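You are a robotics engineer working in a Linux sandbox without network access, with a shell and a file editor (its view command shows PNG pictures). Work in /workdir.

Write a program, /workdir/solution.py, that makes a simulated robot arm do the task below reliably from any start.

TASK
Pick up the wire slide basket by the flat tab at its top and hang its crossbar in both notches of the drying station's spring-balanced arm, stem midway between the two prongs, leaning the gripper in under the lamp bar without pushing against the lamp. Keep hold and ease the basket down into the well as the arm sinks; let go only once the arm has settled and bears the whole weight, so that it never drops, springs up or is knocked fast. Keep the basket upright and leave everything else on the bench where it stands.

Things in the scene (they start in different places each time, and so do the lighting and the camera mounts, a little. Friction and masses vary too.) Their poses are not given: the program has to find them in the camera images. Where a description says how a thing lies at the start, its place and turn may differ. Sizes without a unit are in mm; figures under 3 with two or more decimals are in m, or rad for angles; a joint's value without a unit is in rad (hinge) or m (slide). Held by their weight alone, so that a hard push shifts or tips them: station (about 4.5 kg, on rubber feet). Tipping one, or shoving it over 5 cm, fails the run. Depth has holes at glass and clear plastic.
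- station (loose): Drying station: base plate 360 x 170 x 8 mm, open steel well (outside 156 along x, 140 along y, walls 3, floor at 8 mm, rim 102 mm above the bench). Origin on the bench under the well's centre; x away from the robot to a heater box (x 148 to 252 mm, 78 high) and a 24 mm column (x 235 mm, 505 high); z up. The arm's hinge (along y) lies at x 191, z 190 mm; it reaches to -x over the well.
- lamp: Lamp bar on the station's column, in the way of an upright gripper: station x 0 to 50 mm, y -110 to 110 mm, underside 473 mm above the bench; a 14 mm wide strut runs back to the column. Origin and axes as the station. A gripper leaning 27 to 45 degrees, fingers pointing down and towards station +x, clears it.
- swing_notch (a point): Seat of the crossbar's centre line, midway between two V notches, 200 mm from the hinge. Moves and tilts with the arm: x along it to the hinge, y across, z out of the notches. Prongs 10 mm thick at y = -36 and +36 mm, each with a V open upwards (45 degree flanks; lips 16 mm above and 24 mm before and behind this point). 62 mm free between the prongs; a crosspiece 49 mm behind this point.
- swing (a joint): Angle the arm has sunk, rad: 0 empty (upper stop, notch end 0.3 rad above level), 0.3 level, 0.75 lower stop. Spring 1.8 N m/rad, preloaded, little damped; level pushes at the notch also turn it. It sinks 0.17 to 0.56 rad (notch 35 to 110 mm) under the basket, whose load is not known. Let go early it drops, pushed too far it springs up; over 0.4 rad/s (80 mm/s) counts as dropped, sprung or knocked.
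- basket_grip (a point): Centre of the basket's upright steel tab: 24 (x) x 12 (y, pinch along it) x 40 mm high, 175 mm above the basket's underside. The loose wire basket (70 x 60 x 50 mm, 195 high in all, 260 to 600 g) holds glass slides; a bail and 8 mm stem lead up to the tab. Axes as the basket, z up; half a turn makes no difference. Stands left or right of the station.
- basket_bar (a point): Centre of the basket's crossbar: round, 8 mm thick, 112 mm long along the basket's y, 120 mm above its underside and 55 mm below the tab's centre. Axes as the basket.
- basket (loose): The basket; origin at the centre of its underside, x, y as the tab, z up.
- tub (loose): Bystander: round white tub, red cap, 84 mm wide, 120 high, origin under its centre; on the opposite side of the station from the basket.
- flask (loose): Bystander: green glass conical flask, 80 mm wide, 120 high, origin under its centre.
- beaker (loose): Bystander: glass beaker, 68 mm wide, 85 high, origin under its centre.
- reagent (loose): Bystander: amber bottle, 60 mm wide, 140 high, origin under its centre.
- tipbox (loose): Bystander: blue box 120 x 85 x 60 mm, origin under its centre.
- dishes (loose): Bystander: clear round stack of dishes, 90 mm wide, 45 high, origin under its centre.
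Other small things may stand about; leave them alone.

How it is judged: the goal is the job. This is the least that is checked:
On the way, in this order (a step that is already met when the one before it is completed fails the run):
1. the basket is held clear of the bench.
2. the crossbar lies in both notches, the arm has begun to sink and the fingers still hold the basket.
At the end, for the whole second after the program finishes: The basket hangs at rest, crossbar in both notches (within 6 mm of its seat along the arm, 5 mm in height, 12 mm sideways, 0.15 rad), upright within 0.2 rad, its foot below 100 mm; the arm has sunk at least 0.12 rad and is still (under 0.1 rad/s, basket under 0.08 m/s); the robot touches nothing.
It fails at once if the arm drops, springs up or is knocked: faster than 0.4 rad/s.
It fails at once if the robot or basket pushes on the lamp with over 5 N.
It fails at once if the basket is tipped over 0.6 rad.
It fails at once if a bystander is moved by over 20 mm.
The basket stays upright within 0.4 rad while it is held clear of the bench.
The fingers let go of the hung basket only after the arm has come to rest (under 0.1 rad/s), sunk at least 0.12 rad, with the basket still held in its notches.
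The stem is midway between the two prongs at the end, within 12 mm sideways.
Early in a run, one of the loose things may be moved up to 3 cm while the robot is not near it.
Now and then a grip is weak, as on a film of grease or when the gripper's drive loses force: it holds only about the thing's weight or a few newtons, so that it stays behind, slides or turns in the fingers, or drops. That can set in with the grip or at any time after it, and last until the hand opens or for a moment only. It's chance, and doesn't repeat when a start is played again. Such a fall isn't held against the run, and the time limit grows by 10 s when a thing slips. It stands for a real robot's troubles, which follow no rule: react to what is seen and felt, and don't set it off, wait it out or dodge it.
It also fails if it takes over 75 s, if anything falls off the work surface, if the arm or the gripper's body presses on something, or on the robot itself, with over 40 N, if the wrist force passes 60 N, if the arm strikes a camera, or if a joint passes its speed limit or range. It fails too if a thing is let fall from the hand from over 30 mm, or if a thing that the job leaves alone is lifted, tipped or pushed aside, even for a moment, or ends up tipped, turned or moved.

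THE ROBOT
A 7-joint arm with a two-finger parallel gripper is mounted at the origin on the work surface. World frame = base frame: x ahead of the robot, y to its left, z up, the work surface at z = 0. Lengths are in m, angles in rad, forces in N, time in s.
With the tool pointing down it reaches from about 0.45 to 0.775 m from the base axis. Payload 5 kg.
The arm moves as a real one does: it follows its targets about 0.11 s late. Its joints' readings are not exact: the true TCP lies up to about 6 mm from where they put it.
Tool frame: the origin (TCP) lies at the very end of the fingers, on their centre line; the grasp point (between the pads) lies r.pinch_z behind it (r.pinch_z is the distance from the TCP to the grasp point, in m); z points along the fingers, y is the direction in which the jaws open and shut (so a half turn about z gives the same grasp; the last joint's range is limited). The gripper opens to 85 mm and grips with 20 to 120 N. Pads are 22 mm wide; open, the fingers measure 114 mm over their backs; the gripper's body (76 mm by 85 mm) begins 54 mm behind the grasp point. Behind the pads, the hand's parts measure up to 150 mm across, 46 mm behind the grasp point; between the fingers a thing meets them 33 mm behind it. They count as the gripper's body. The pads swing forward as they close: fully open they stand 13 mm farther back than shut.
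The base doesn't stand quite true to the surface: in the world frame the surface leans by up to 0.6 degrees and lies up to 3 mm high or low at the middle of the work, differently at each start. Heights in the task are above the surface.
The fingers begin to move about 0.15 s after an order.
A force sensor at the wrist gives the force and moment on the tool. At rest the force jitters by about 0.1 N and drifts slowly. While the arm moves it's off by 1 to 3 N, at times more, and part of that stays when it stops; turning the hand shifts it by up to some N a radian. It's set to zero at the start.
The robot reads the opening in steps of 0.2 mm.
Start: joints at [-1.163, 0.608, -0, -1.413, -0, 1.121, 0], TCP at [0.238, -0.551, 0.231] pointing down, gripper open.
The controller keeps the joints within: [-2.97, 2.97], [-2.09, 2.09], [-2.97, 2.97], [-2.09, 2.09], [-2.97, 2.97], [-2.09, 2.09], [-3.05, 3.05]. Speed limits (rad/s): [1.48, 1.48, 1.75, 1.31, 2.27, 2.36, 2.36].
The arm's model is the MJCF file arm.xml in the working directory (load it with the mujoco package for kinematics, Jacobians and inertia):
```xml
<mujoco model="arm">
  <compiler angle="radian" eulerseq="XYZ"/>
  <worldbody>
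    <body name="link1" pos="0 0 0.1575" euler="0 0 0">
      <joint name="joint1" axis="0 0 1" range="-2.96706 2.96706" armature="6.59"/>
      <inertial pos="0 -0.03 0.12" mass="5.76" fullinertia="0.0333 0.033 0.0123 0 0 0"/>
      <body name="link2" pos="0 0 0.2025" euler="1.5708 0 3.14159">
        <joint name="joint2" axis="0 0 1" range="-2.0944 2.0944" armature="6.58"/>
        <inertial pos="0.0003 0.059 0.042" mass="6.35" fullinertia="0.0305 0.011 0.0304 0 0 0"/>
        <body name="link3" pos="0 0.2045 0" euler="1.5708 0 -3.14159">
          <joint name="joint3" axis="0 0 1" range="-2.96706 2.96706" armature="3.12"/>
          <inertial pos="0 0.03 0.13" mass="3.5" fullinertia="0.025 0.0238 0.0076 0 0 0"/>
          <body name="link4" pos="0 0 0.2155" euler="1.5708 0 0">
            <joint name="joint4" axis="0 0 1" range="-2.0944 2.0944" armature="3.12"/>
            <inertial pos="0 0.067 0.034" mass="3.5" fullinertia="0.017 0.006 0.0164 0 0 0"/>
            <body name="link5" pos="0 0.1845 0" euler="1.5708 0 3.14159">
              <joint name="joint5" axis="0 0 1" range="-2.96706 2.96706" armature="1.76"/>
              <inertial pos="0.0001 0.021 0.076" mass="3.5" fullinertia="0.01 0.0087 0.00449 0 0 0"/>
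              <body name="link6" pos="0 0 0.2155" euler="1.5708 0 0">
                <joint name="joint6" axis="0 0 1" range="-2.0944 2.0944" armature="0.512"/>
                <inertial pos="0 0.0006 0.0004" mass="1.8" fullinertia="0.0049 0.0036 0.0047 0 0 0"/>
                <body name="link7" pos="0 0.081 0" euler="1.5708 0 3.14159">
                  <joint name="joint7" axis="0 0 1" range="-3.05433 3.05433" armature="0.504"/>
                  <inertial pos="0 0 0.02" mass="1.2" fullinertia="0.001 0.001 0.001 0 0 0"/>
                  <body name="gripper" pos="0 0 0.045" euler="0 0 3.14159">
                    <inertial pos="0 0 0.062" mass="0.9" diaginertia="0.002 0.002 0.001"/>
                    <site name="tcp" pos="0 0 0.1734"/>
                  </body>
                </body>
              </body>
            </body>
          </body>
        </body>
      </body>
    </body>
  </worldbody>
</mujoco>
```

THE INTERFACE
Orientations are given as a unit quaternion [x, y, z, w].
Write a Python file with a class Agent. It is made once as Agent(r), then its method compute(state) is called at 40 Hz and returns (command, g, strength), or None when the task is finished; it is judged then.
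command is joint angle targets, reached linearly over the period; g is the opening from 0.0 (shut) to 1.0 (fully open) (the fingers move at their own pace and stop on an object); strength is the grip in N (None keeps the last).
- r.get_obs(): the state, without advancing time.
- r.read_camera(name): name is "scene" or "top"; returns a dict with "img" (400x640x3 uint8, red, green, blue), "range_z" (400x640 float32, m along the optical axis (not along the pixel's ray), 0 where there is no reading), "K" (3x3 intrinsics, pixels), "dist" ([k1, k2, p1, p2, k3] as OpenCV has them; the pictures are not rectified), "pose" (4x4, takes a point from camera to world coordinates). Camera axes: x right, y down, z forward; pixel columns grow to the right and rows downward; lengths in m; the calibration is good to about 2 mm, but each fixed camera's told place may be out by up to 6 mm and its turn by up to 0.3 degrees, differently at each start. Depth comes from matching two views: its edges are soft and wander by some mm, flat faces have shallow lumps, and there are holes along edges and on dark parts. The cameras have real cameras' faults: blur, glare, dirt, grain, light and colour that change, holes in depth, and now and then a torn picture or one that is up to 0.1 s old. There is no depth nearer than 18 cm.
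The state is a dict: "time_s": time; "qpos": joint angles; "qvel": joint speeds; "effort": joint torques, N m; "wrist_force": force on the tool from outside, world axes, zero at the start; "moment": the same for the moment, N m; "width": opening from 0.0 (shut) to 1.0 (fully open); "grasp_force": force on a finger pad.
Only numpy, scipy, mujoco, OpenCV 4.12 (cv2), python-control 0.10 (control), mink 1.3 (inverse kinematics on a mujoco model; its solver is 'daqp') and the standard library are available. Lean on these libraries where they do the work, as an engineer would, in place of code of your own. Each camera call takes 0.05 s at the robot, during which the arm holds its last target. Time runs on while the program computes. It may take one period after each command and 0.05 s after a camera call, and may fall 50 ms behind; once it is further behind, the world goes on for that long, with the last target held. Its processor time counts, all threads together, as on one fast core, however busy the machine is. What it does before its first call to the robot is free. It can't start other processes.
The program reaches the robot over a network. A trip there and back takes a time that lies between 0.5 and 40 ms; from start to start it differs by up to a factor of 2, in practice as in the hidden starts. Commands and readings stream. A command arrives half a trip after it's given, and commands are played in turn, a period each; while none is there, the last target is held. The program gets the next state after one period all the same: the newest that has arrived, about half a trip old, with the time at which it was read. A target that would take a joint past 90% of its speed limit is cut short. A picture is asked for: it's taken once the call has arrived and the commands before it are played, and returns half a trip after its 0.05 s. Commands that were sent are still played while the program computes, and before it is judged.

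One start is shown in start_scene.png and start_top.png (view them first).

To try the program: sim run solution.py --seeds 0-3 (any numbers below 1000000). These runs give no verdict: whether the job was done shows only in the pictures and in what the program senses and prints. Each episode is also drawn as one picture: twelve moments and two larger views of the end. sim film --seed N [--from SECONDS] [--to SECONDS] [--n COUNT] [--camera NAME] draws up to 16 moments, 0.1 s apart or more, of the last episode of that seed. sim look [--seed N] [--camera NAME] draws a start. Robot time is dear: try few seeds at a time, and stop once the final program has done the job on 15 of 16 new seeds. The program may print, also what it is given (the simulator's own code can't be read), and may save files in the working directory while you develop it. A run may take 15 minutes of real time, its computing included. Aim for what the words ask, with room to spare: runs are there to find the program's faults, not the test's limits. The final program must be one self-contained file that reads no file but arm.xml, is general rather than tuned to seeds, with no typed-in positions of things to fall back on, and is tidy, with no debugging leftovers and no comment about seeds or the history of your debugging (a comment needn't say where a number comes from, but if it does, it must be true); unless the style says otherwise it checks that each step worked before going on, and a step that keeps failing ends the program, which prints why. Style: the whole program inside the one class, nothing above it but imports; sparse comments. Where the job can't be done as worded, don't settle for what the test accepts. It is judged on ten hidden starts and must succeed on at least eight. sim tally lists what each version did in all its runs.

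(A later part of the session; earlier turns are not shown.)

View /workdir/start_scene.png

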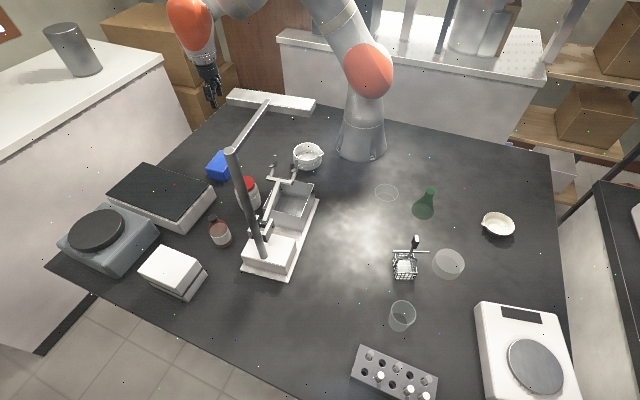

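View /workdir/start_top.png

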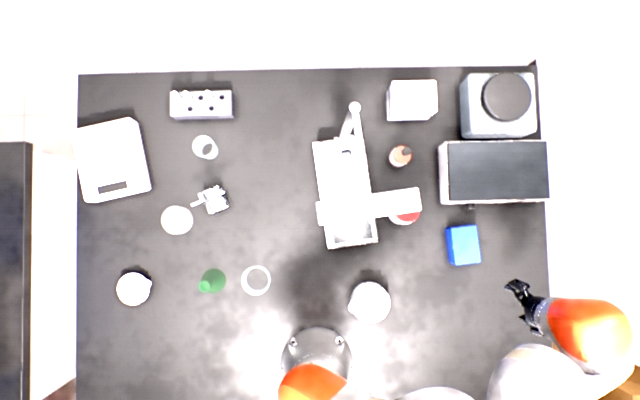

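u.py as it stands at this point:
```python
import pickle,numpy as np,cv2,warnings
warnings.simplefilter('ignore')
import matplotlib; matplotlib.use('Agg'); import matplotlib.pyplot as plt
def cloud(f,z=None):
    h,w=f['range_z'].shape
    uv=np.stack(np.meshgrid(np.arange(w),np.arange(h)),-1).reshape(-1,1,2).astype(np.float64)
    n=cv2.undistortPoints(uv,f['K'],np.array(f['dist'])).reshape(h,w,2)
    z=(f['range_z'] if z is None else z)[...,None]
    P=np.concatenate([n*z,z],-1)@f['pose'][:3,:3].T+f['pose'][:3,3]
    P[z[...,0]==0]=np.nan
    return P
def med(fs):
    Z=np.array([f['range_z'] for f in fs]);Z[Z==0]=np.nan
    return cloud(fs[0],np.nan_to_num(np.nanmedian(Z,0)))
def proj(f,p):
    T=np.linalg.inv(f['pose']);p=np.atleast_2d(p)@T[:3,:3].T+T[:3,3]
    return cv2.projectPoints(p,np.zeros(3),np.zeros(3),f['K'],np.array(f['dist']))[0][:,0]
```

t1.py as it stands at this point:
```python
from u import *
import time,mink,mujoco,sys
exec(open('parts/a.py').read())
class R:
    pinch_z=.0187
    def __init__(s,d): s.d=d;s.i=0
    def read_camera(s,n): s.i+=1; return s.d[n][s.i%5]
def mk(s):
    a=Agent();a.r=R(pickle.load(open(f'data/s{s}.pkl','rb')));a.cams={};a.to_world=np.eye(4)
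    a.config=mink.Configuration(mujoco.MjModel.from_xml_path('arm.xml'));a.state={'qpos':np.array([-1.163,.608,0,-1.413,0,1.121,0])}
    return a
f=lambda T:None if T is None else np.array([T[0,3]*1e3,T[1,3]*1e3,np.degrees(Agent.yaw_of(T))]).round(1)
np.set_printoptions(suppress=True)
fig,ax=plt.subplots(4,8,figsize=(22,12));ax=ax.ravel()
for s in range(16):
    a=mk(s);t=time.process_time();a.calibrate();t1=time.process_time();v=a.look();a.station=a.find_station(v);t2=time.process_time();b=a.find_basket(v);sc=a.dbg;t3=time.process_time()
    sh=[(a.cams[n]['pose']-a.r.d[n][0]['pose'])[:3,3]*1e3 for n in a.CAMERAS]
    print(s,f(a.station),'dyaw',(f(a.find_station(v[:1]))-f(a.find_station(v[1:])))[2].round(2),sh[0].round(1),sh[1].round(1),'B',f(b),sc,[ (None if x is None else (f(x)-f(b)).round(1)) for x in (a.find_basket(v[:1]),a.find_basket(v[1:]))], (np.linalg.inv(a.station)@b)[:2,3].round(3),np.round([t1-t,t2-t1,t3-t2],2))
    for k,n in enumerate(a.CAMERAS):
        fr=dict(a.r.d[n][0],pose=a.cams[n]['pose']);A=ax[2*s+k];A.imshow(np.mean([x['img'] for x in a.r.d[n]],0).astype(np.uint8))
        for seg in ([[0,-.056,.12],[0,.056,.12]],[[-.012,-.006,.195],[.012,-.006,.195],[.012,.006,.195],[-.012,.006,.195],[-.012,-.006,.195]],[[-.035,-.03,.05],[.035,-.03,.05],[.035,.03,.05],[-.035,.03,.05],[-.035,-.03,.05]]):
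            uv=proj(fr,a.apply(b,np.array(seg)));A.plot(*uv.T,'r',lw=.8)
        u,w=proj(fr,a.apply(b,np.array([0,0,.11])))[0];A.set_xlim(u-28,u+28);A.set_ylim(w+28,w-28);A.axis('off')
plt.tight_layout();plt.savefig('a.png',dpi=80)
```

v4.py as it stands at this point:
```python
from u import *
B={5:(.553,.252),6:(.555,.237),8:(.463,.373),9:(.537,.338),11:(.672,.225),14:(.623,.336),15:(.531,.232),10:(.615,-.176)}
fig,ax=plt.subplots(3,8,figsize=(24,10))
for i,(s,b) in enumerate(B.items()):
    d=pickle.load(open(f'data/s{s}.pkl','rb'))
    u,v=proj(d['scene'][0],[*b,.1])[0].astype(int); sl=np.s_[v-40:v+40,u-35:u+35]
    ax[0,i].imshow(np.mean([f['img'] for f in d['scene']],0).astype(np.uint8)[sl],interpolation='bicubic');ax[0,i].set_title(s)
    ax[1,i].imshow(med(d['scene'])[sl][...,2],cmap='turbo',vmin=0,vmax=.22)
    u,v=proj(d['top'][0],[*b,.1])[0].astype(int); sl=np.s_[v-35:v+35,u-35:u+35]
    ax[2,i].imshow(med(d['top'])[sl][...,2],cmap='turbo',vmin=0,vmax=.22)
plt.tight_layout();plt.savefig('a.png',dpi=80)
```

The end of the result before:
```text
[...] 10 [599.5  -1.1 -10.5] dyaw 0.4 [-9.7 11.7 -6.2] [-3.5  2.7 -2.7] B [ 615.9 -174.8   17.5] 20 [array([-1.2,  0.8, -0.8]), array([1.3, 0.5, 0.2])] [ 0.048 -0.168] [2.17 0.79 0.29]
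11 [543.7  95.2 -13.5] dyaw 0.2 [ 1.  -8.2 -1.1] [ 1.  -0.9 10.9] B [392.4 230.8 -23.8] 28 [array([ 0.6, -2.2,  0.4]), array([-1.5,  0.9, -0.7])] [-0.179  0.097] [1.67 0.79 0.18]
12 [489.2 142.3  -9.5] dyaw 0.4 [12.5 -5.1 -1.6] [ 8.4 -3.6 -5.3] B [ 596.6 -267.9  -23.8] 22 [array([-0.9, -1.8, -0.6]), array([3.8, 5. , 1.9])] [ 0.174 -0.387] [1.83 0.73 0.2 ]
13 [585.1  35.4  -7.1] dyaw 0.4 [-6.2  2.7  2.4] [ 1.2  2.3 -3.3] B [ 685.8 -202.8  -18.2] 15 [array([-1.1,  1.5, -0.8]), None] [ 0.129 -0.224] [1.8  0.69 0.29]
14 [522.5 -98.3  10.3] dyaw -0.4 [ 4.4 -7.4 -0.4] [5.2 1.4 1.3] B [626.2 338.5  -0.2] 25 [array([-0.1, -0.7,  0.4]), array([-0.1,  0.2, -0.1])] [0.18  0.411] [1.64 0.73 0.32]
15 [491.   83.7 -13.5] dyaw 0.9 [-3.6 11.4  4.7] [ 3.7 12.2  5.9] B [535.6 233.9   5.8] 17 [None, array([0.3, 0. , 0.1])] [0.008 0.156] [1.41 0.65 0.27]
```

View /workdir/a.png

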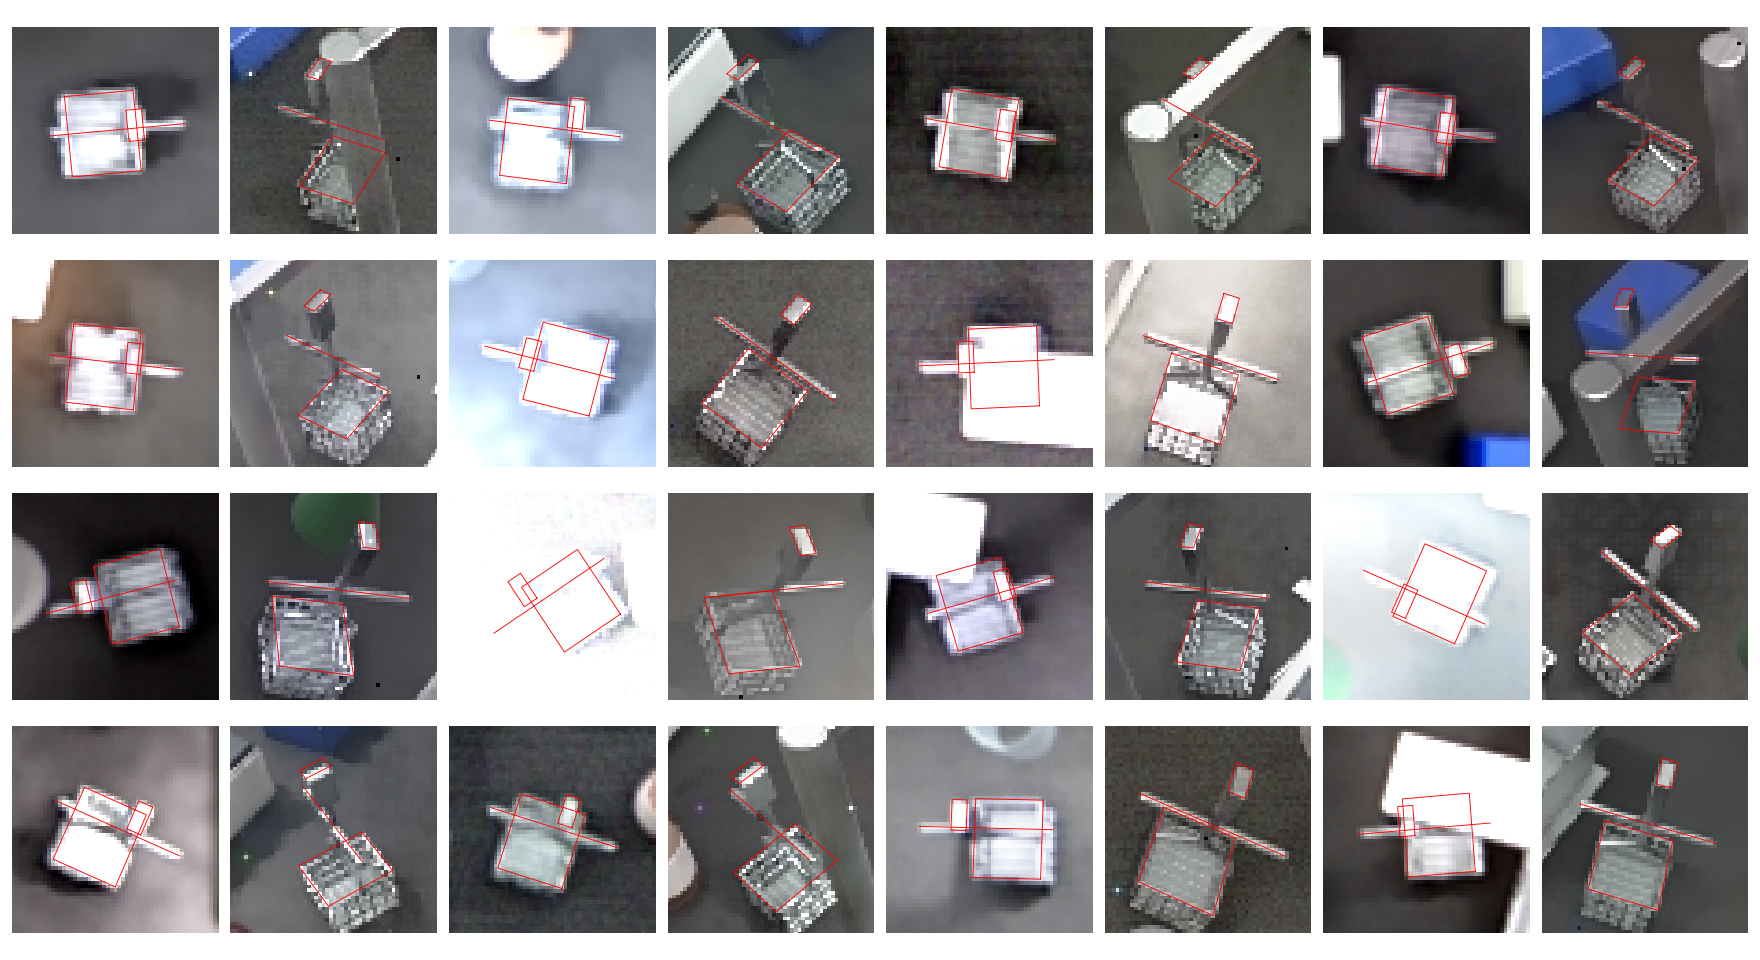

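```bash
cd /workdir; cat > parts/b.py <<'E'

    def solve(self, hand, q, steps=4):
        """Joint angles near q that put the tool at this pose, or None."""
        target = self.to_world @ hand
        self.tcp_task.set_target(mink.SE3.from_matrix(target))
        self.config.update(np.asarray(q, float))
        for _ in range(steps):
            dq = mink.solve_ik(self.config, [self.tcp_task], 1.0, "daqp", damping=2e-5, limits=self.limits)
            self.config.integrate_inplace(dq, 1.0)
            error = self.tcp_task.compute_error(self.config)
            if np.linalg.norm(error) < 5e-5:
                break
        good = np.linalg.norm(error[:3]) < 0.001 and np.linalg.norm(error[3:]) < 0.005
        return self.config.q if good else None

    @staticmethod
    def between(poses, step):
        """Poses along the straight lines through the given ones."""
        out = [poses[0]]
        for a, b in zip(poses, poses[1:]):
            turns = Rotation.from_matrix([a[:3, :3], b[:3, :3]])
            length = np.linalg.norm(b[:3, 3] - a[:3, 3]) + 0.2 * (turns[0].inv() * turns[1]).magnitude()
            share = np.linspace(0, 1, int(length / step) + 2)[1:]
            line = a + share[:, None, None] * (b - a)
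            line[:, :3, :3] = Slerp([0, 1], turns)(share).as_matrix()
            out.extend(line)
        return out

    def track(self, hands, q, step=0.01):
        """Joint path through the tool poses, starting from q, or None."""
        path = [q]
        for hand in self.between(hands, step):
            q = self.solve(hand, q, 12)
            if q is None or np.abs(q - path[-1]).max() > 40 * step:
                return None
            path.append(q)
        return np.array(path)

    # ---- planning ----

    def grasp(self, turn, lean):
        """Tool pose in the basket's frame: fingers lean towards +x turned by `turn`."""
        tilt = self.pose()
        tilt[:3, :3] = Rotation.from_euler("y", np.pi - lean).as_matrix()
        return self.pose(z=self.TAB_Z + 0.003, yaw=turn) @ tilt @ self.pose(z=self.r.pinch_z)

    def hung(self, angle):
        """Pose of the basket on the arm sunk by this angle."""
        slope = angle - self.LEVEL
        return self.station @ self.pose(self.HINGE_X - self.ARM * np.cos(slope), 0,
                                        self.HINGE_Z - self.ARM * np.sin(slope) - self.BAR_Z)

    def standoff(self, hand):
        return self.pose(z=0.03) @ hand @ self.pose(z=-0.045)

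    def lifted(self, basket):
        return self.pose(basket[0, 3], basket[1, 3], self.CARRY_Z, self.yaw_of(basket))

    def carry_route(self, basket):
        """Basket poses up from the bench and round to the front of the prongs."""
        x, y = self.apply(np.linalg.inv(self.station), basket[:3, 3])[:2]
        route = [basket, self.lifted(basket)]
        if x > self.FRONT_X:
            route.append(self.station @ self.pose(self.FRONT_X, np.sign(y) * max(0.15, 0.75 * abs(y)), self.CARRY_Z))
        return route + [self.station @ self.pose(self.FRONT_X, 0, self.CARRY_Z)]

    def room(self, hands, boxes):
        """Least spare distance along a path, to the boxes and to the ends of the arm's reach."""
        to_station = np.linalg.inv(self.station)
        hands = np.array(self.between(hands, 0.03))
        centres, radii = self.hand_spheres(np.eye(4))
        points = np.einsum("nij,kj->nki", (to_station @ hands)[:, :3], np.c_[centres, np.ones(len(radii))])
        gap = self.box_distance(points.reshape(-1, 3), boxes).reshape(len(hands), -1) - radii
        reach = np.linalg.norm((self.to_world @ hands @ np.r_[centres[-1], 1])[:, :3] - (0, 0, 0.36), axis=1)
        return min(gap.min(), reach.min() - 0.412, 0.805 - reach.max())

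    def reach_for(self, hands):
        """A start configuration from which the arm can run through the tool poses, or None."""
        found = []
        wrist = self.apply(hands[0], np.array([0, 0, -0.2994]))
        for flip in (self.pose(), self.pose(yaw=np.pi)):
            for twist in (0.0, 1.2, -1.2):
                seed = [np.arctan2(wrist[1], wrist[0]), 0.5, 0, -1.6, twist, 1.0, 0]
                q = self.solve(hands[0] @ flip, seed, 25)
                if q is None or abs(q[2]) > 1.0 or abs(q[6]) > 2.8:
                    continue
                path = self.track([h @ flip for h in hands], q, 0.03)
                if path is None or self.clearance(path[::2], self.STATION) < 0.005:
                    continue
                near_limit = np.abs(path[:, [4, 5, 6]]).max(0) > (2.8, 2.0, 2.9)
                cost = np.abs(np.diff(path, axis=0)).sum() + np.abs(q[[2, 4, 6]]) @ (2, 0.3, 0.3)
                found.append((cost + 20 * near_limit.any(), q, flip))
                break
        return min(found, key=lambda f: f[0])[1:] if found else None

    def clearance(self, path, boxes):
        to_station = np.linalg.inv(self.station)
        return min((self.box_distance(self.apply(to_station, c), boxes) - r).min()
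                   for c, r in map(self.spheres, path))

    def hanging_grasps(self, basket):
        """Grasps with room both at the bench and under the lamp, the best first.

        The tab is pinched flat, leaning forward, where the arm can fold enough for that.
        At a station too near the base it is pinched by its edges, leaning in from the side.
        """
        side = np.sign(self.apply(np.linalg.inv(self.station), basket[:3, 3])[1])
        turn, leans = self.style[0] * -side * np.pi / 2, self.style[1]
        ranked = []
        for lean, spare in leans:
            G = self.grasp(turn, lean)
            hands = [self.standoff(basket @ G)] + [T @ G for T in self.carry_route(basket)]
            spare = min(spare, self.room(hands, self.STATION))
            if spare > self.MARGIN:
                ranked.append((min(spare, 0.03) - 0.003 * abs(lean - 0.55), G, hands + [T @ G for T in self.hang_route()]))
        return [item[1:] for item in sorted(ranked, key=lambda item: -item[0])]

    def hang_route(self):
        return ([self.station @ self.pose(x, 0, self.CARRY_Z) for x in (self.FRONT_X, 0.0)]
                + [self.hung(a) for a in (0.0, 0.3, 0.6)])

    def choose_style(self):
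        for edge, degrees in ((0, range(21, 43, 2)), (1, range(64, 77, 4))):
            leans = [(lean, self.room([T @ self.grasp(edge * np.pi / 2, lean) for T in self.hang_route()], self.STATION))
                     for lean in np.radians(degrees)]
            leans = [item for item in leans if item[1] > self.MARGIN]
            if leans:
                return edge, leans
        raise self.Stop("the notches are out of reach")

    def is_free(self, views, spot, basket):
        """Whether bare bench is seen all round the spot, the basket's own place aside."""
        disc = np.mgrid[-0.08:0.081:0.008, -0.08:0.081:0.008, 0:1].reshape(3, -1).T
        disc = disc[np.linalg.norm(disc, axis=1) < 0.08] + spot[:3, 3]
        bare = np.any([np.abs(self.depth_gap(v, disc)) < 0.008 for v in views], 0)
        return np.mean(bare | (np.linalg.norm(disc - basket[:3, 3], axis=1) < 0.065)) > 0.97

    def plan(self, basket, views):
        """Returns (grasp, start configuration, spot); a spot means: set down there and regrip."""
        self.style = self.choose_style()
        for G, hands in self.hanging_grasps(basket)[:3]:
            found = self.reach_for(hands)
            if found:
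                return G @ found[1], found[0], None
        side = np.sign(self.apply(np.linalg.inv(self.station), basket[:3, 3])[1])
        places = [self.station @ self.pose(x, side * y) for x in np.arange(-0.09, 0.1, 0.045)
                  for y in np.arange(0.2, 0.36, 0.05)]
        places.sort(key=lambda T: np.linalg.norm(T[:3, 3] - basket[:3, 3]))
        places.insert(0, self.pose(*basket[:3, 3], self.yaw_of(self.station)))
        for place in (T for T in places if self.is_free(views, T, basket)):
            for turn in (0.0, 0.4 * side, 0.8 * side, -0.4 * side):
                spot = place @ self.pose(yaw=turn)
                # The spot must still serve if the basket lands a little off it.
                nearby = [spot @ self.pose(d, d * s) for d in (-0.01, 0.01) for s in (-1, 1)]
                if not all(self.hanging_grasps(T) for T in nearby):
                    continue
                if not self.reach_for(self.hanging_grasps(spot)[0][1]):
                    continue
                for lean in np.radians([15, 0, 30, 42, -15]):
                    G = self.grasp(0.0, lean)
                    hands = [T @ G for T in (basket, self.lifted(basket), self.lifted(spot), spot)]
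                    hands = [self.standoff(hands[0])] + hands + [self.standoff(hands[-1])]
                    found = self.room(hands, self.STATION) > self.MARGIN and self.reach_for(hands)
                    if found:
                        return G @ found[1], found[0], spot
        raise self.Stop("no grasp leaves room to reach both the basket and the notches")

    def transit(self, goal, basket):
        """Joint path of the empty hand to the goal, clear of the station and the basket."""
        at = self.apply(np.linalg.inv(self.station), basket[:3, 3])
        boxes = np.r_[self.STATION, [[(-0.03, -0.045, 0.1), (0.2, 0.045, 0.28)],
                                     [at + (-0.02, -0.02, 0), at + (0.02, 0.02, 0.195)]]]
        best = (0.008, None)
        folded = [np.array([q[0], -0.1, 0, -1.95, q[4], min(abs(q[5]), 1.2) * np.sign(q[5]), q[6]]) for q in (self.q, goal)]
        above = goal - (0, 0.25, 0, 0, 0, 0, 0)
        for via in ([], [above], folded[1:], folded, folded + [above]):
            corners = [self.q] + via + [goal]
            path = np.concatenate([np.linspace(a, b, int(np.abs(b - a).max() / 0.06) + 2)
                                   for a, b in zip(corners, corners[1:])])
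            lowest = min((c[:, 2] - r).min() for c, r in (self.hand_spheres(self.hand_at(q)) for q in path))
            spare = min(self.clearance(path, boxes), lowest - 0.15)
            if spare > min(0.04, self.clearance([goal, self.q], boxes) - 0.004):
                return path
            best = max(best, (spare, path), key=lambda item: item[0])
        if best[1] is None:
            raise self.Stop("no free way to the basket")
        return best[1]
E
cat > parts/init.py <<'E'
    CARRY_Z, FRONT_X, MARGIN = 0.165, -0.055, 0.013

    def __init__(self, r):
        self.r = r
        model = mujoco.MjModel.from_xml_path("arm.xml")
        self.config = mink.Configuration(model)
        self.tcp_task = mink.FrameTask("tcp", "site", 1.0, 0.3, lm_damping=0.05)
        self.limits = [mink.ConfigurationLimit(model, min_distance_from_limits=0.012)]
        self.cams = {}
        self.to_world = np.eye(4)
        self.state = r.get_obs()
        self.q = np.array(self.state["qpos"], float)
E
cat > t2.py <<'E'
from u import *
import time,sys
exec(open('parts/a.py').read()+open('parts/b.py').read()+open('parts/init.py').read())
np.set_printoptions(suppress=True,precision=2,linewidth=200)
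class R:
    pinch_z=.0187
    def __init__(s,d): s.d=d;s.i=0
    def read_camera(s,n): s.i+=1; return s.d[n][s.i%5]
    def get_obs(s): return {'qpos':np.array([-1.163,.608,0,-1.413,0,1.121,0])}
def rep(a,b,v,s):
    t=time.process_time()
    try:
        G,q,spot=a.plan(b,v);t1=time.process_time();p=a.transit(q,b)
        print(s,a.station[:2,3],b[:2,3],'edge',a.style[0],'lean',round(np.degrees(np.arccos(-G[2,2]))),q,'spot',None if spot is None else (spot[:2,3],round(a.yaw_of(spot),2)),len(p),round(t1-t,2),round(time.process_time()-t1,2))
    except a.Stop as e: print(s,a.station[:2,3],b[:2,3],a.yaw_of(b),'STOP',e,time.process_time()-t)
if len(sys.argv)<2:
  for s in range(16):
    a=Agent(R(pickle.load(open(f'data/s{s}.pkl','rb'))));a.calibrate();v=a.look();a.station=a.find_station(v);b=a.find_basket(v)
    rep(a,b,v,s)
else:
  rng=np.random.default_rng(1);a=Agent(R(None));a.is_free=lambda *x:True
  n=0
  while n<int(sys.argv[1]):
    r,az=rng.uniform(.46,.61),rng.uniform(-.25,.28);a.station=a.pose(r*np.cos(az),r*np.sin(az),0,rng.uniform(-.26,.26))
    r,az=rng.uniform(.45,.73),rng.uniform(.25,.7)*rng.choice([-1,1]);b=a.pose(r*np.cos(az),r*np.sin(az),0,rng.uniform(-.6,.6))
    l=np.linalg.inv(a.station)@b
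    if abs(l[1,3])<.15: continue
    n+=1;rep(a,b,None,n)
E
export OMP_NUM_THREADS=1; python t2.py; python t2.py 80
```

```text
0 [0.49 0.04] [ 0.51 -0.23] edge 1 lean 64 [-1.08  1.28  0.8  -0.87  0.13  1.87 -2.12] spot None 43 0.07 0.03
1 [0.57 0.02] [ 0.63 -0.28] edge 0 lean 31 [-0.69  0.54  0.25 -1.68  0.13  0.43 -0.47] spot None 13 0.06 0.0
2 [0.56 0.07] [ 0.51 -0.17] edge 0 lean 15 [-0.42  0.32  0.07 -1.89  0.06  0.68 -0.24] spot (array([ 0.51, -0.17]), np.float64(0.19)) 14 0.15 0.01
3 [0.47 0.  ] [ 0.49 -0.22] edge 1 lean 68 [-0.91  1.06  0.07 -1.15  0.76  1.82  0.69] spot None 14 0.07 0.01
4 [ 0.53 -0.01] [ 0.5  -0.22] edge 0 lean 25 [-0.71  0.28  0.22 -1.99  0.22  0.49 -0.58] spot None 12 0.07 0.0
5 [0.54 0.01] [0.55 0.25] edge 0 lean 25 [ 0.91  0.48 -0.41 -1.74 -0.21  0.66  0.98] spot None 60 0.05 0.06
6 [0.48 0.06] [0.55 0.24] edge 1 lean 68 [ 1.08  1.34 -0.85 -0.79 -0.18  1.83  2.02] spot None 78 0.07 0.08
7 [ 0.54 -0.02] [ 0.48 -0.33] edge 0 lean 25 [-1.21  0.51  0.5  -1.73  0.23  0.77 -1.27] spot None 23 0.07 0.01
8 [0.56 0.02] [0.47 0.38] edge 0 lean 29 [ 1.11  0.39 -0.36 -1.9  -0.27  0.45  0.74] spot None 62 0.16 0.13
9 [0.5  0.07] [0.53 0.34] edge 1 lean 68 [ 1.06  1.08 -0.09 -1.11 -0.94  1.64 -0.86] spot None 73 0.19 0.16
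10 [ 0.6 -0. ] [ 0.62 -0.17] edge 0 lean 33 [-0.87  0.53  0.52 -1.77  0.29  0.51 -1.  ] spot None 18 0.19 0.02
11 [0.54 0.1 ] [0.39 0.23] edge 0 lean 15 [ 1.01  0.26 -0.35 -2.01 -0.21  0.78  1.23] spot (array([0.5 , 0.31]), np.float64(-0.24)) 58 0.36 0.15
12 [0.49 0.14] [ 0.6  -0.27] -0.4149486331062746 STOP the notches are out of reach 0.05748523200000122
13 [0.59 0.04] [ 0.69 -0.2 ] edge 0 lean 15 [-0.28  0.69 -0.01 -1.3  -0.    0.9   0.03] spot (array([ 0.69, -0.2 ]), np.float64(-0.12)) 16 0.34 0.01
14 [ 0.52 -0.1 ] [0.63 0.34] -0.0033077077665621744 STOP no grasp leaves room to reach both the basket and the notches 0.4531546959999986
15 [0.49 0.08] [0.54 0.23] 0.10205186838257095 STOP the notches are out of reach 0.030415486999999075
1 [0.52 0.13] [0.66 0.27] 0.39324311258453004 STOP no grasp leaves room to reach both the basket and the notches 8.154281375
2 [0.52 0.02] [ 0.58 -0.31] edge 1 lean 15 [-0.61  0.58  0.11 -1.49  0.03  0.83 -0.34] spot (array([ 0.58, -0.31]), np.float64(-0.65)) 11 0.32 0.01
3 [ 0.58 -0.05] [0.44 0.2 ] edge 0 lean 15 [ 0.8   0.27 -0.28 -1.96 -0.17  0.75  0.94] spot (array([0.49, 0.2 ]), np.float64(-0.42)) 55 0.52 0.14
4 [ 0.57 -0.06] [ 0.56 -0.46] edge 0 lean 29 [-1.17  0.8   0.5  -1.27  0.13  0.9  -1.19] spot None 21 0.18 0.02
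5 [ 0.54 -0.06] [ 0.64 -0.33] edge 0 lean 25 [-0.83  0.69  0.34 -1.38  0.11  0.77 -0.81] spot None 15 0.18 0.02
6 [0.57 0.04] [ 0.41 -0.22] edge 0 lean 0 [-0.56  0.32  0.09 -1.85 -0.03  0.97 -0.41] spot (array([ 0.53, -0.17]), np.float64(0.22)) 11 0.46 0.01
7 [0.47 0.04] [ 0.57 -0.22] edge 1 lean 68 [-0.96  1.41  0.86 -0.62  0.16  1.92 -2.01] spot None 41 0.23 0.08
8 [0.53 0.08] [0.58 0.36] edge 0 lean 25 [ 0.71  0.53 -0.14 -1.62 -0.07  0.57  0.32] spot None 58 0.16 0.2
9 [0.48 0.09] [0.38 0.28] edge 1 lean 64 [ 1.18  0.86 -0.07 -1.5  -0.74  1.63 -0.61] spot None 71 0.13 0.2
10 [ 0.53 -0.06] [0.53 0.34] edge 1 lean 68 [ 1.02  1.19 -0.08 -0.86 -0.87  1.83 -0.9 ] spot None 74 0.18 0.14
11 [ 0.5  -0.07] [0.52 0.43] edge 1 lean 15 [ 0.94  0.66 -0.26 -1.37 -0.03  0.94  0.78] spot (array([0.52, 0.43]), np.float64(0.87)) 63 0.43 0.15
12 [ 0.59 -0.02] [ 0.39 -0.24] edge 0 lean 15 [-1.06  0.27  0.38 -1.97  0.2   0.83 -1.32] spot (array([ 0.51, -0.22]), np.float64(0.05)) 24 0.51 0.03
13 [0.57 0.13] [0.43 0.29] edge 0 lean 15 [ 0.71  0.28 -0.08 -1.93 -0.06  0.67  0.27] spot (array([0.43, 0.29]), np.float64(-0.32)) 54 0.28 0.07
14 [0.46 0.09] [ 0.51 -0.21] 0.22960444233328947 STOP the notches are out of reach 0.03251666999999969
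15 [ 0.49 -0.02] [0.47 0.22] edge 1 lean 68 [ 0.93  1.03 -0.07 -1.21 -0.75  1.8  -0.68] spot None 69 0.09 0.08
16 [0.51 0.07] [ 0.46 -0.34] edge 1 lean 15 [-0.99  0.46  0.31 -1.7   0.09  0.83 -0.94] spot (array([ 0.46, -0.34]), np.float64(-0.32)) 17 0.23 0.01
17 [ 0.58 -0.04] [ 0.39 -0.32] edge 0 lean 15 [-0.92  0.27  0.17 -1.96  0.12  0.69 -0.55] spot (array([ 0.39, -0.32]), np.float64(0.42)) 11 0.29 0.01
18 [ 0.47 -0.05] [ 0.62 -0.2 ] edge 1 lean 68 [-1.02  1.37  0.91 -0.8   0.19  1.67 -1.93] spot None 40 0.12 0.05
19 [0.52 0.05] [0.5  0.36] edge 1 lean 15 [ 0.95  0.54 -0.3  -1.57 -0.06  0.88  0.9 ] spot (array([0.5 , 0.36]), np.float64(0.38)) 62 0.2 0.09
20 [ 0.53 -0.03] [0.47 0.19] edge 1 lean 68 [ 1.06  1.26 -0.79 -0.99 -0.13  1.9   2.2 ] spot None 76 0.13 0.12
21 [0.51 0.03] [0.55 0.38] edge 1 lean 15 [ 0.8   0.61 -0.19 -1.44 -0.04  0.87  0.56] spot (array([0.55, 0.38]), np.float64(0.65)) 60 0.27 0.07
22 [0.48 0.01] [0.44 0.3 ] edge 1 lean 15 [ 1.04  0.42 -0.38 -1.77 -0.11  0.87  1.19] spot (array([0.44, 0.3 ]), np.float64(0.15)) 61 0.16 0.09
23 [ 0.6  -0.02] [0.66 0.21] edge 0 lean 33 [ 0.34  0.49 -0.03 -1.76 -0.02  0.32  0.05] spot None 51 0.09 0.08
24 [ 0.49 -0.02] [0.62 0.28] edge 1 lean 15 [ 0.53  0.63 -0.11 -1.4  -0.02  0.86  0.32] spot (array([0.62, 0.28]), np.float64(0.66)) 57 0.46 0.13
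25 [0.56 0.01] [0.44 0.35] edge 0 lean 29 [ 0.83  0.45  0.15 -1.78 -0.72  0.91 -1.37] spot None 59 0.14 0.12
26 [0.6  0.09] [ 0.57 -0.26] edge 0 lean 33 [-0.94  0.46  0.46 -1.86  0.29  0.38 -0.82] spot None 15 0.19 0.02
27 [0.46 0.01] [ 0.44 -0.29] edge 1 lean 68 [-1.28  1.28  0.81 -0.95  0.15  1.87 -2.15] spot None 43 0.23 0.05
28 [0.48 0.11] [ 0.41 -0.34] 0.4188534262311264 STOP the notches are out of reach 0.0713790610000018
29 [0.54 0.1 ] [ 0.46 -0.31] edge 0 lean 25 [-0.62  0.27  0.02 -2.02  0.02  0.42 -0.05] spot None 13 0.16 0.01
30 [0.58 0.04] [0.57 0.33] edge 0 lean 31 [ 1.12  0.61 -0.53 -1.63 -0.23  0.66  1.13] spot None 65 0.18 0.16
31 [ 0.57 -0.07] [0.63 0.34] edge 0 lean 31 [ 0.87  0.63 -0.36 -1.54 -0.16  0.54  0.71] spot None 62 0.18 0.16
32 [ 0.54 -0.13] [0.56 0.31] edge 0 lean 27 [ 1.07  0.62 -0.5  -1.58 -0.19  0.79  1.21] spot None 65 0.18 0.17
33 [ 0.59 -0.1 ] [0.41 0.27] edge 0 lean 27 [ 1.35  0.36 -0.57 -1.97 -0.38  0.75  1.52] spot None 67 0.2 0.22
34 [ 0.46 -0.07] [ 0.54 -0.26] edge 1 lean 30 [-1.14  0.59  0.59 -1.68  0.25  0.78 -1.38] spot (array([ 0.52, -0.28]), np.float64(-0.16)) 24 1.53 0.01
35 [0.59 0.1 ] [0.54 0.43] edge 0 lean 33 [ 0.84  0.74  0.14 -1.34 -0.76  1.1  -1.37] spot None 50 0.15 0.12
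36 [0.47 0.07] [ 0.6  -0.16] edge 1 lean 15 [-0.48  0.51  0.19 -1.6   0.05  0.81 -0.58] spot (array([ 0.6 , -0.16]), np.float64(0.08)) 13 0.39 0.01
37 [0.6  0.09] [ 0.44 -0.2 ] edge 0 lean 15 [-0.55  0.22  0.09 -2.02  0.08  0.65 -0.33] spot (array([ 0.48, -0.2 ]), np.float64(0.32)) 12 0.68 0.01
38 [ 0.59 -0.02] [0.61 0.36] edge 0 lean 33 [ 1.12  0.8  -0.58 -1.34 -0.16  0.87  1.29] spot None 69 0.19 0.18
39 [0.6  0.06] [ 0.46 -0.3 ] edge 0 lean 25 [-0.66  0.26  0.05 -2.02  0.06  0.42 -0.14] spot None 13 0.19 0.01
40 [ 0.48 -0.05] [ 0.54 -0.28] edge 1 lean 0 [-0.55  0.62  0.12 -1.39 -0.08  1.14 -0.51] spot (array([ 0.54, -0.28]), np.float64(-0.37)) 12 0.53 0.01
41 [ 0.6 -0. ] [ 0.42 -0.19] edge 0 lean 0 [-0.51  0.33  0.1  -1.84 -0.04  0.98 -0.46] spot (array([ 0.55, -0.22]), np.float64(0.18)) 12 0.43 0.01
42 [ 0.55 -0.06] [ 0.61 -0.37] edge 0 lean 27 [-0.56  0.58  0.01 -1.56  0.01  0.54 -0.03] spot None 12 0.15 0.01
43 [ 0.46 -0.06] [0.7  0.18] edge 1 lean 0 [ 0.38  0.94 -0.32 -0.86  0.26  1.38  0.3 ] spot (array([0.7 , 0.18]), np.float64(0.61)) 60 0.67 0.1
44 [0.47 0.04] [ 0.45 -0.13] 0.09162968159598073 STOP the notches are out of reach 0.07835790900000106
45 [ 0.58 -0.06] [ 0.57 -0.38] edge 0 lean 31 [-0.74  0.49  0.14 -1.73  0.08  0.39 -0.25] spot None 20 0.22 0.04
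46 [0.54 0.  ] [ 0.42 -0.29] edge 0 lean 15 [-0.78  0.27  0.14 -1.95  0.1   0.68 -0.46] spot (array([ 0.42, -0.29]), np.float64(0.42)) 10 0.31 0.01
47 [0.6  0.01] [0.45 0.23] edge 0 lean 15 [ 0.65  0.25 -0.13 -1.98 -0.1   0.67  0.45] spot (array([0.45, 0.23]), np.float64(-0.5)) 38 0.56 0.07
48 [0.6  0.06] [ 0.52 -0.25] edge 0 lean 31 [-0.87  0.32  0.35 -2.02  0.32  0.34 -0.7 ] spot None 15 0.24 0.02
49 [ 0.56 -0.08] [0.54 0.26] edge 0 lean 29 [ 1.09  0.55 -0.55 -1.72 -0.26  0.72  1.27] spot None 64 0.18 0.13
50 [0.6  0.07] [0.43 0.34] edge 0 lean 25 [ 0.78  0.27 -0.08 -2.02 -0.08  0.43  0.2 ] spot None 40 0.13 0.04
51 [0.49 0.  ] [0.58 0.22] edge 1 lean 0 [ 0.62  0.69 -0.42 -1.33  0.29  1.18  0.66] spot (array([0.58, 0.22]), np.float64(0.34)) 59 0.46 0.11
52 [0.53 0.05] [0.66 0.3 ] edge 1 lean 0 [ 0.54  0.93 -0.27 -0.85  0.22  1.38 -0.04] spot (array([0.66, 0.3 ]), np.float64(0.74)) 63 0.45 0.13
53 [ 0.53 -0.06] [ 0.55 -0.45] edge 1 lean 15 [-0.94  0.78  0.29 -1.17  0.    1.05 -0.92] spot (array([ 0.55, -0.45]), np.float64(-0.91)) 17 0.43 0.02
54 [0.5  0.06] [ 0.48 -0.26] edge 1 lean 68 [-0.96  1.07  0.07 -1.11  0.75  1.85  0.71] spot None 14 0.22 0.02
55 [0.6  0.08] [ 0.39 -0.25] edge 0 lean 0 [-0.64  0.32  0.09 -1.85 -0.04  0.97 -0.42] spot (array([ 0.57, -0.23]), np.float64(0.19)) 10 0.57 0.01
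56 [ 0.56 -0.05] [ 0.48 -0.22] edge 0 lean 25 [-0.86  0.26  0.32 -2.04  0.33  0.51 -0.87] spot None 16 0.11 0.01
57 [ 0.48 -0.05] [ 0.48 -0.33] edge 1 lean 15 [-0.92  0.46  0.27 -1.69  0.08  0.81 -0.81] spot (array([ 0.48, -0.33]), np.float64(-0.44)) 15 0.37 0.01
58 [ 0.58 -0.09] [0.53 0.17] edge 0 lean 27 [ 0.58  0.29 -0.21 -2.01 -0.21  0.41  0.5 ] spot None 52 0.14 0.12
59 [ 0.54 -0.1 ] [0.55 0.26] 0.4270947532600117 STOP no grasp leaves room to reach both the basket and the notches 0.7593557040000007
60 [ 0.49 -0.08] [0.41 0.28] -0.22497958102546362 STOP no grasp leaves room to reach both the basket and the notches 1.438913872000004
61 [0.49 0.13] [0.5  0.41] edge 1 lean 15 [ 0.84  0.56 -0.15 -1.52 -0.04  0.83  0.43] spot (array([0.43, 0.44]), np.float64(0.68)) 61 1.04 0.16
62 [0.56 0.08] [ 0.45 -0.27] edge 0 lean 27 [-1.26  0.43  0.57 -1.88  0.32  0.75 -1.44] spot None 26 0.2 0.01
63 [ 0.52 -0.06] [ 0.44 -0.3 ] edge 1 lean 68 [-1.11  1.    0.08 -1.27  0.79  1.74  0.69] spot None 15 0.17 0.01
64 [0.51 0.02] [ 0.66 -0.23] edge 1 lean 15 [-0.69  0.71  0.47 -1.34 -0.24  0.92 -0.3 ] spot (array([ 0.66, -0.23]), np.float64(-0.47)) 9 0.52 0.01
65 [0.56 0.14] [0.4  0.28] edge 0 lean 15 [ 0.97  0.27 -0.27 -1.96 -0.17  0.74  0.92] spot (array([0.43, 0.32]), np.float64(-0.21)) 43 0.52 0.03
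66 [ 0.46 -0.07] [0.44 0.18] -0.29374507406807465 STOP no grasp leaves room to reach both the basket and the notches 0.7893268499999948
67 [ 0.57 -0.03] [ 0.51 -0.21] edge 0 lean 27 [-0.6   0.27  0.16 -2.03  0.18  0.39 -0.39] spot None 14 0.07 0.01
68 [0.56 0.02] [0.59 0.28] edge 0 lean 27 [ 0.8   0.51 -0.32 -1.69 -0.17  0.56  0.69] spot None 59 0.13 0.14
69 [0.52 0.11] [ 0.5  -0.27] 0.11763416159853646 STOP no grasp leaves room to reach both the basket and the notches 0.2610511399999993
70 [ 0.53 -0.02] [ 0.47 -0.27] edge 0 lean 25 [-0.56  0.36 -0.22 -1.9   0.67  0.77  1.65] spot None 29 0.13 0.03
71 [ 0.48 -0.04] [0.55 0.46] edge 1 lean 15 [ 0.8   0.71 -0.11 -1.27 -0.02  0.92  0.34] spot (array([0.55, 0.46]), np.float64(1.03)) 62 0.44 0.08
72 [0.58 0.14] [ 0.54 -0.35] edge 0 lean 31 [-1.16  0.54  0.51 -1.73  0.26  0.57 -1.05] spot None 19 0.08 0.01
73 [0.58 0.01] [0.38 0.29] edge 0 lean 27 [ 0.86  0.3   0.12 -2.   -0.67  0.87 -1.33] spot None 56 0.07 0.06
74 [ 0.58 -0.05] [0.52 0.19] edge 0 lean 31 [ 1.09  0.4  -0.58 -1.96 -0.42  0.56  1.29] spot None 63 0.08 0.07
75 [ 0.46 -0.1 ] [0.39 0.28] edge 1 lean 15 [ 1.12  0.31 -0.39 -1.92 -0.17  0.84  1.31] spot (array([0.39, 0.28]), np.float64(-0.22)) 61 0.29 0.12
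76 [0.54 0.02] [0.46 0.22] edge 0 lean 15 [ 0.45  0.26 -0.   -1.97 -0.    0.65  0.  ] spot (array([0.46, 0.22]), np.float64(-0.4)) 48 0.12 0.05
77 [0.52 0.01] [ 0.43 -0.28] edge 1 lean 15 [-1.01  0.37  0.35 -1.84  0.14  0.82 -1.12] spot (array([ 0.43, -0.28]), np.float64(-0.18)) 20 0.38 0.01
78 [0.51 0.02] [ 0.55 -0.43] edge 1 lean 15 [-0.93  0.72  0.29 -1.28  0.02  1.   -0.89] spot (array([ 0.55, -0.43]), np.float64(-0.87)) 16 0.39 0.01
79 [0.6  0.08] [ 0.65 -0.25] edge 0 lean 33 [-0.64  0.54  0.25 -1.69  0.13  0.38 -0.43] spot None 14 0.18 0.01
80 [ 0.53 -0.08] [0.46 0.29] -0.337973286158025 STOP no grasp leaves room to reach both the basket and the notches 0.33435315100000196
```

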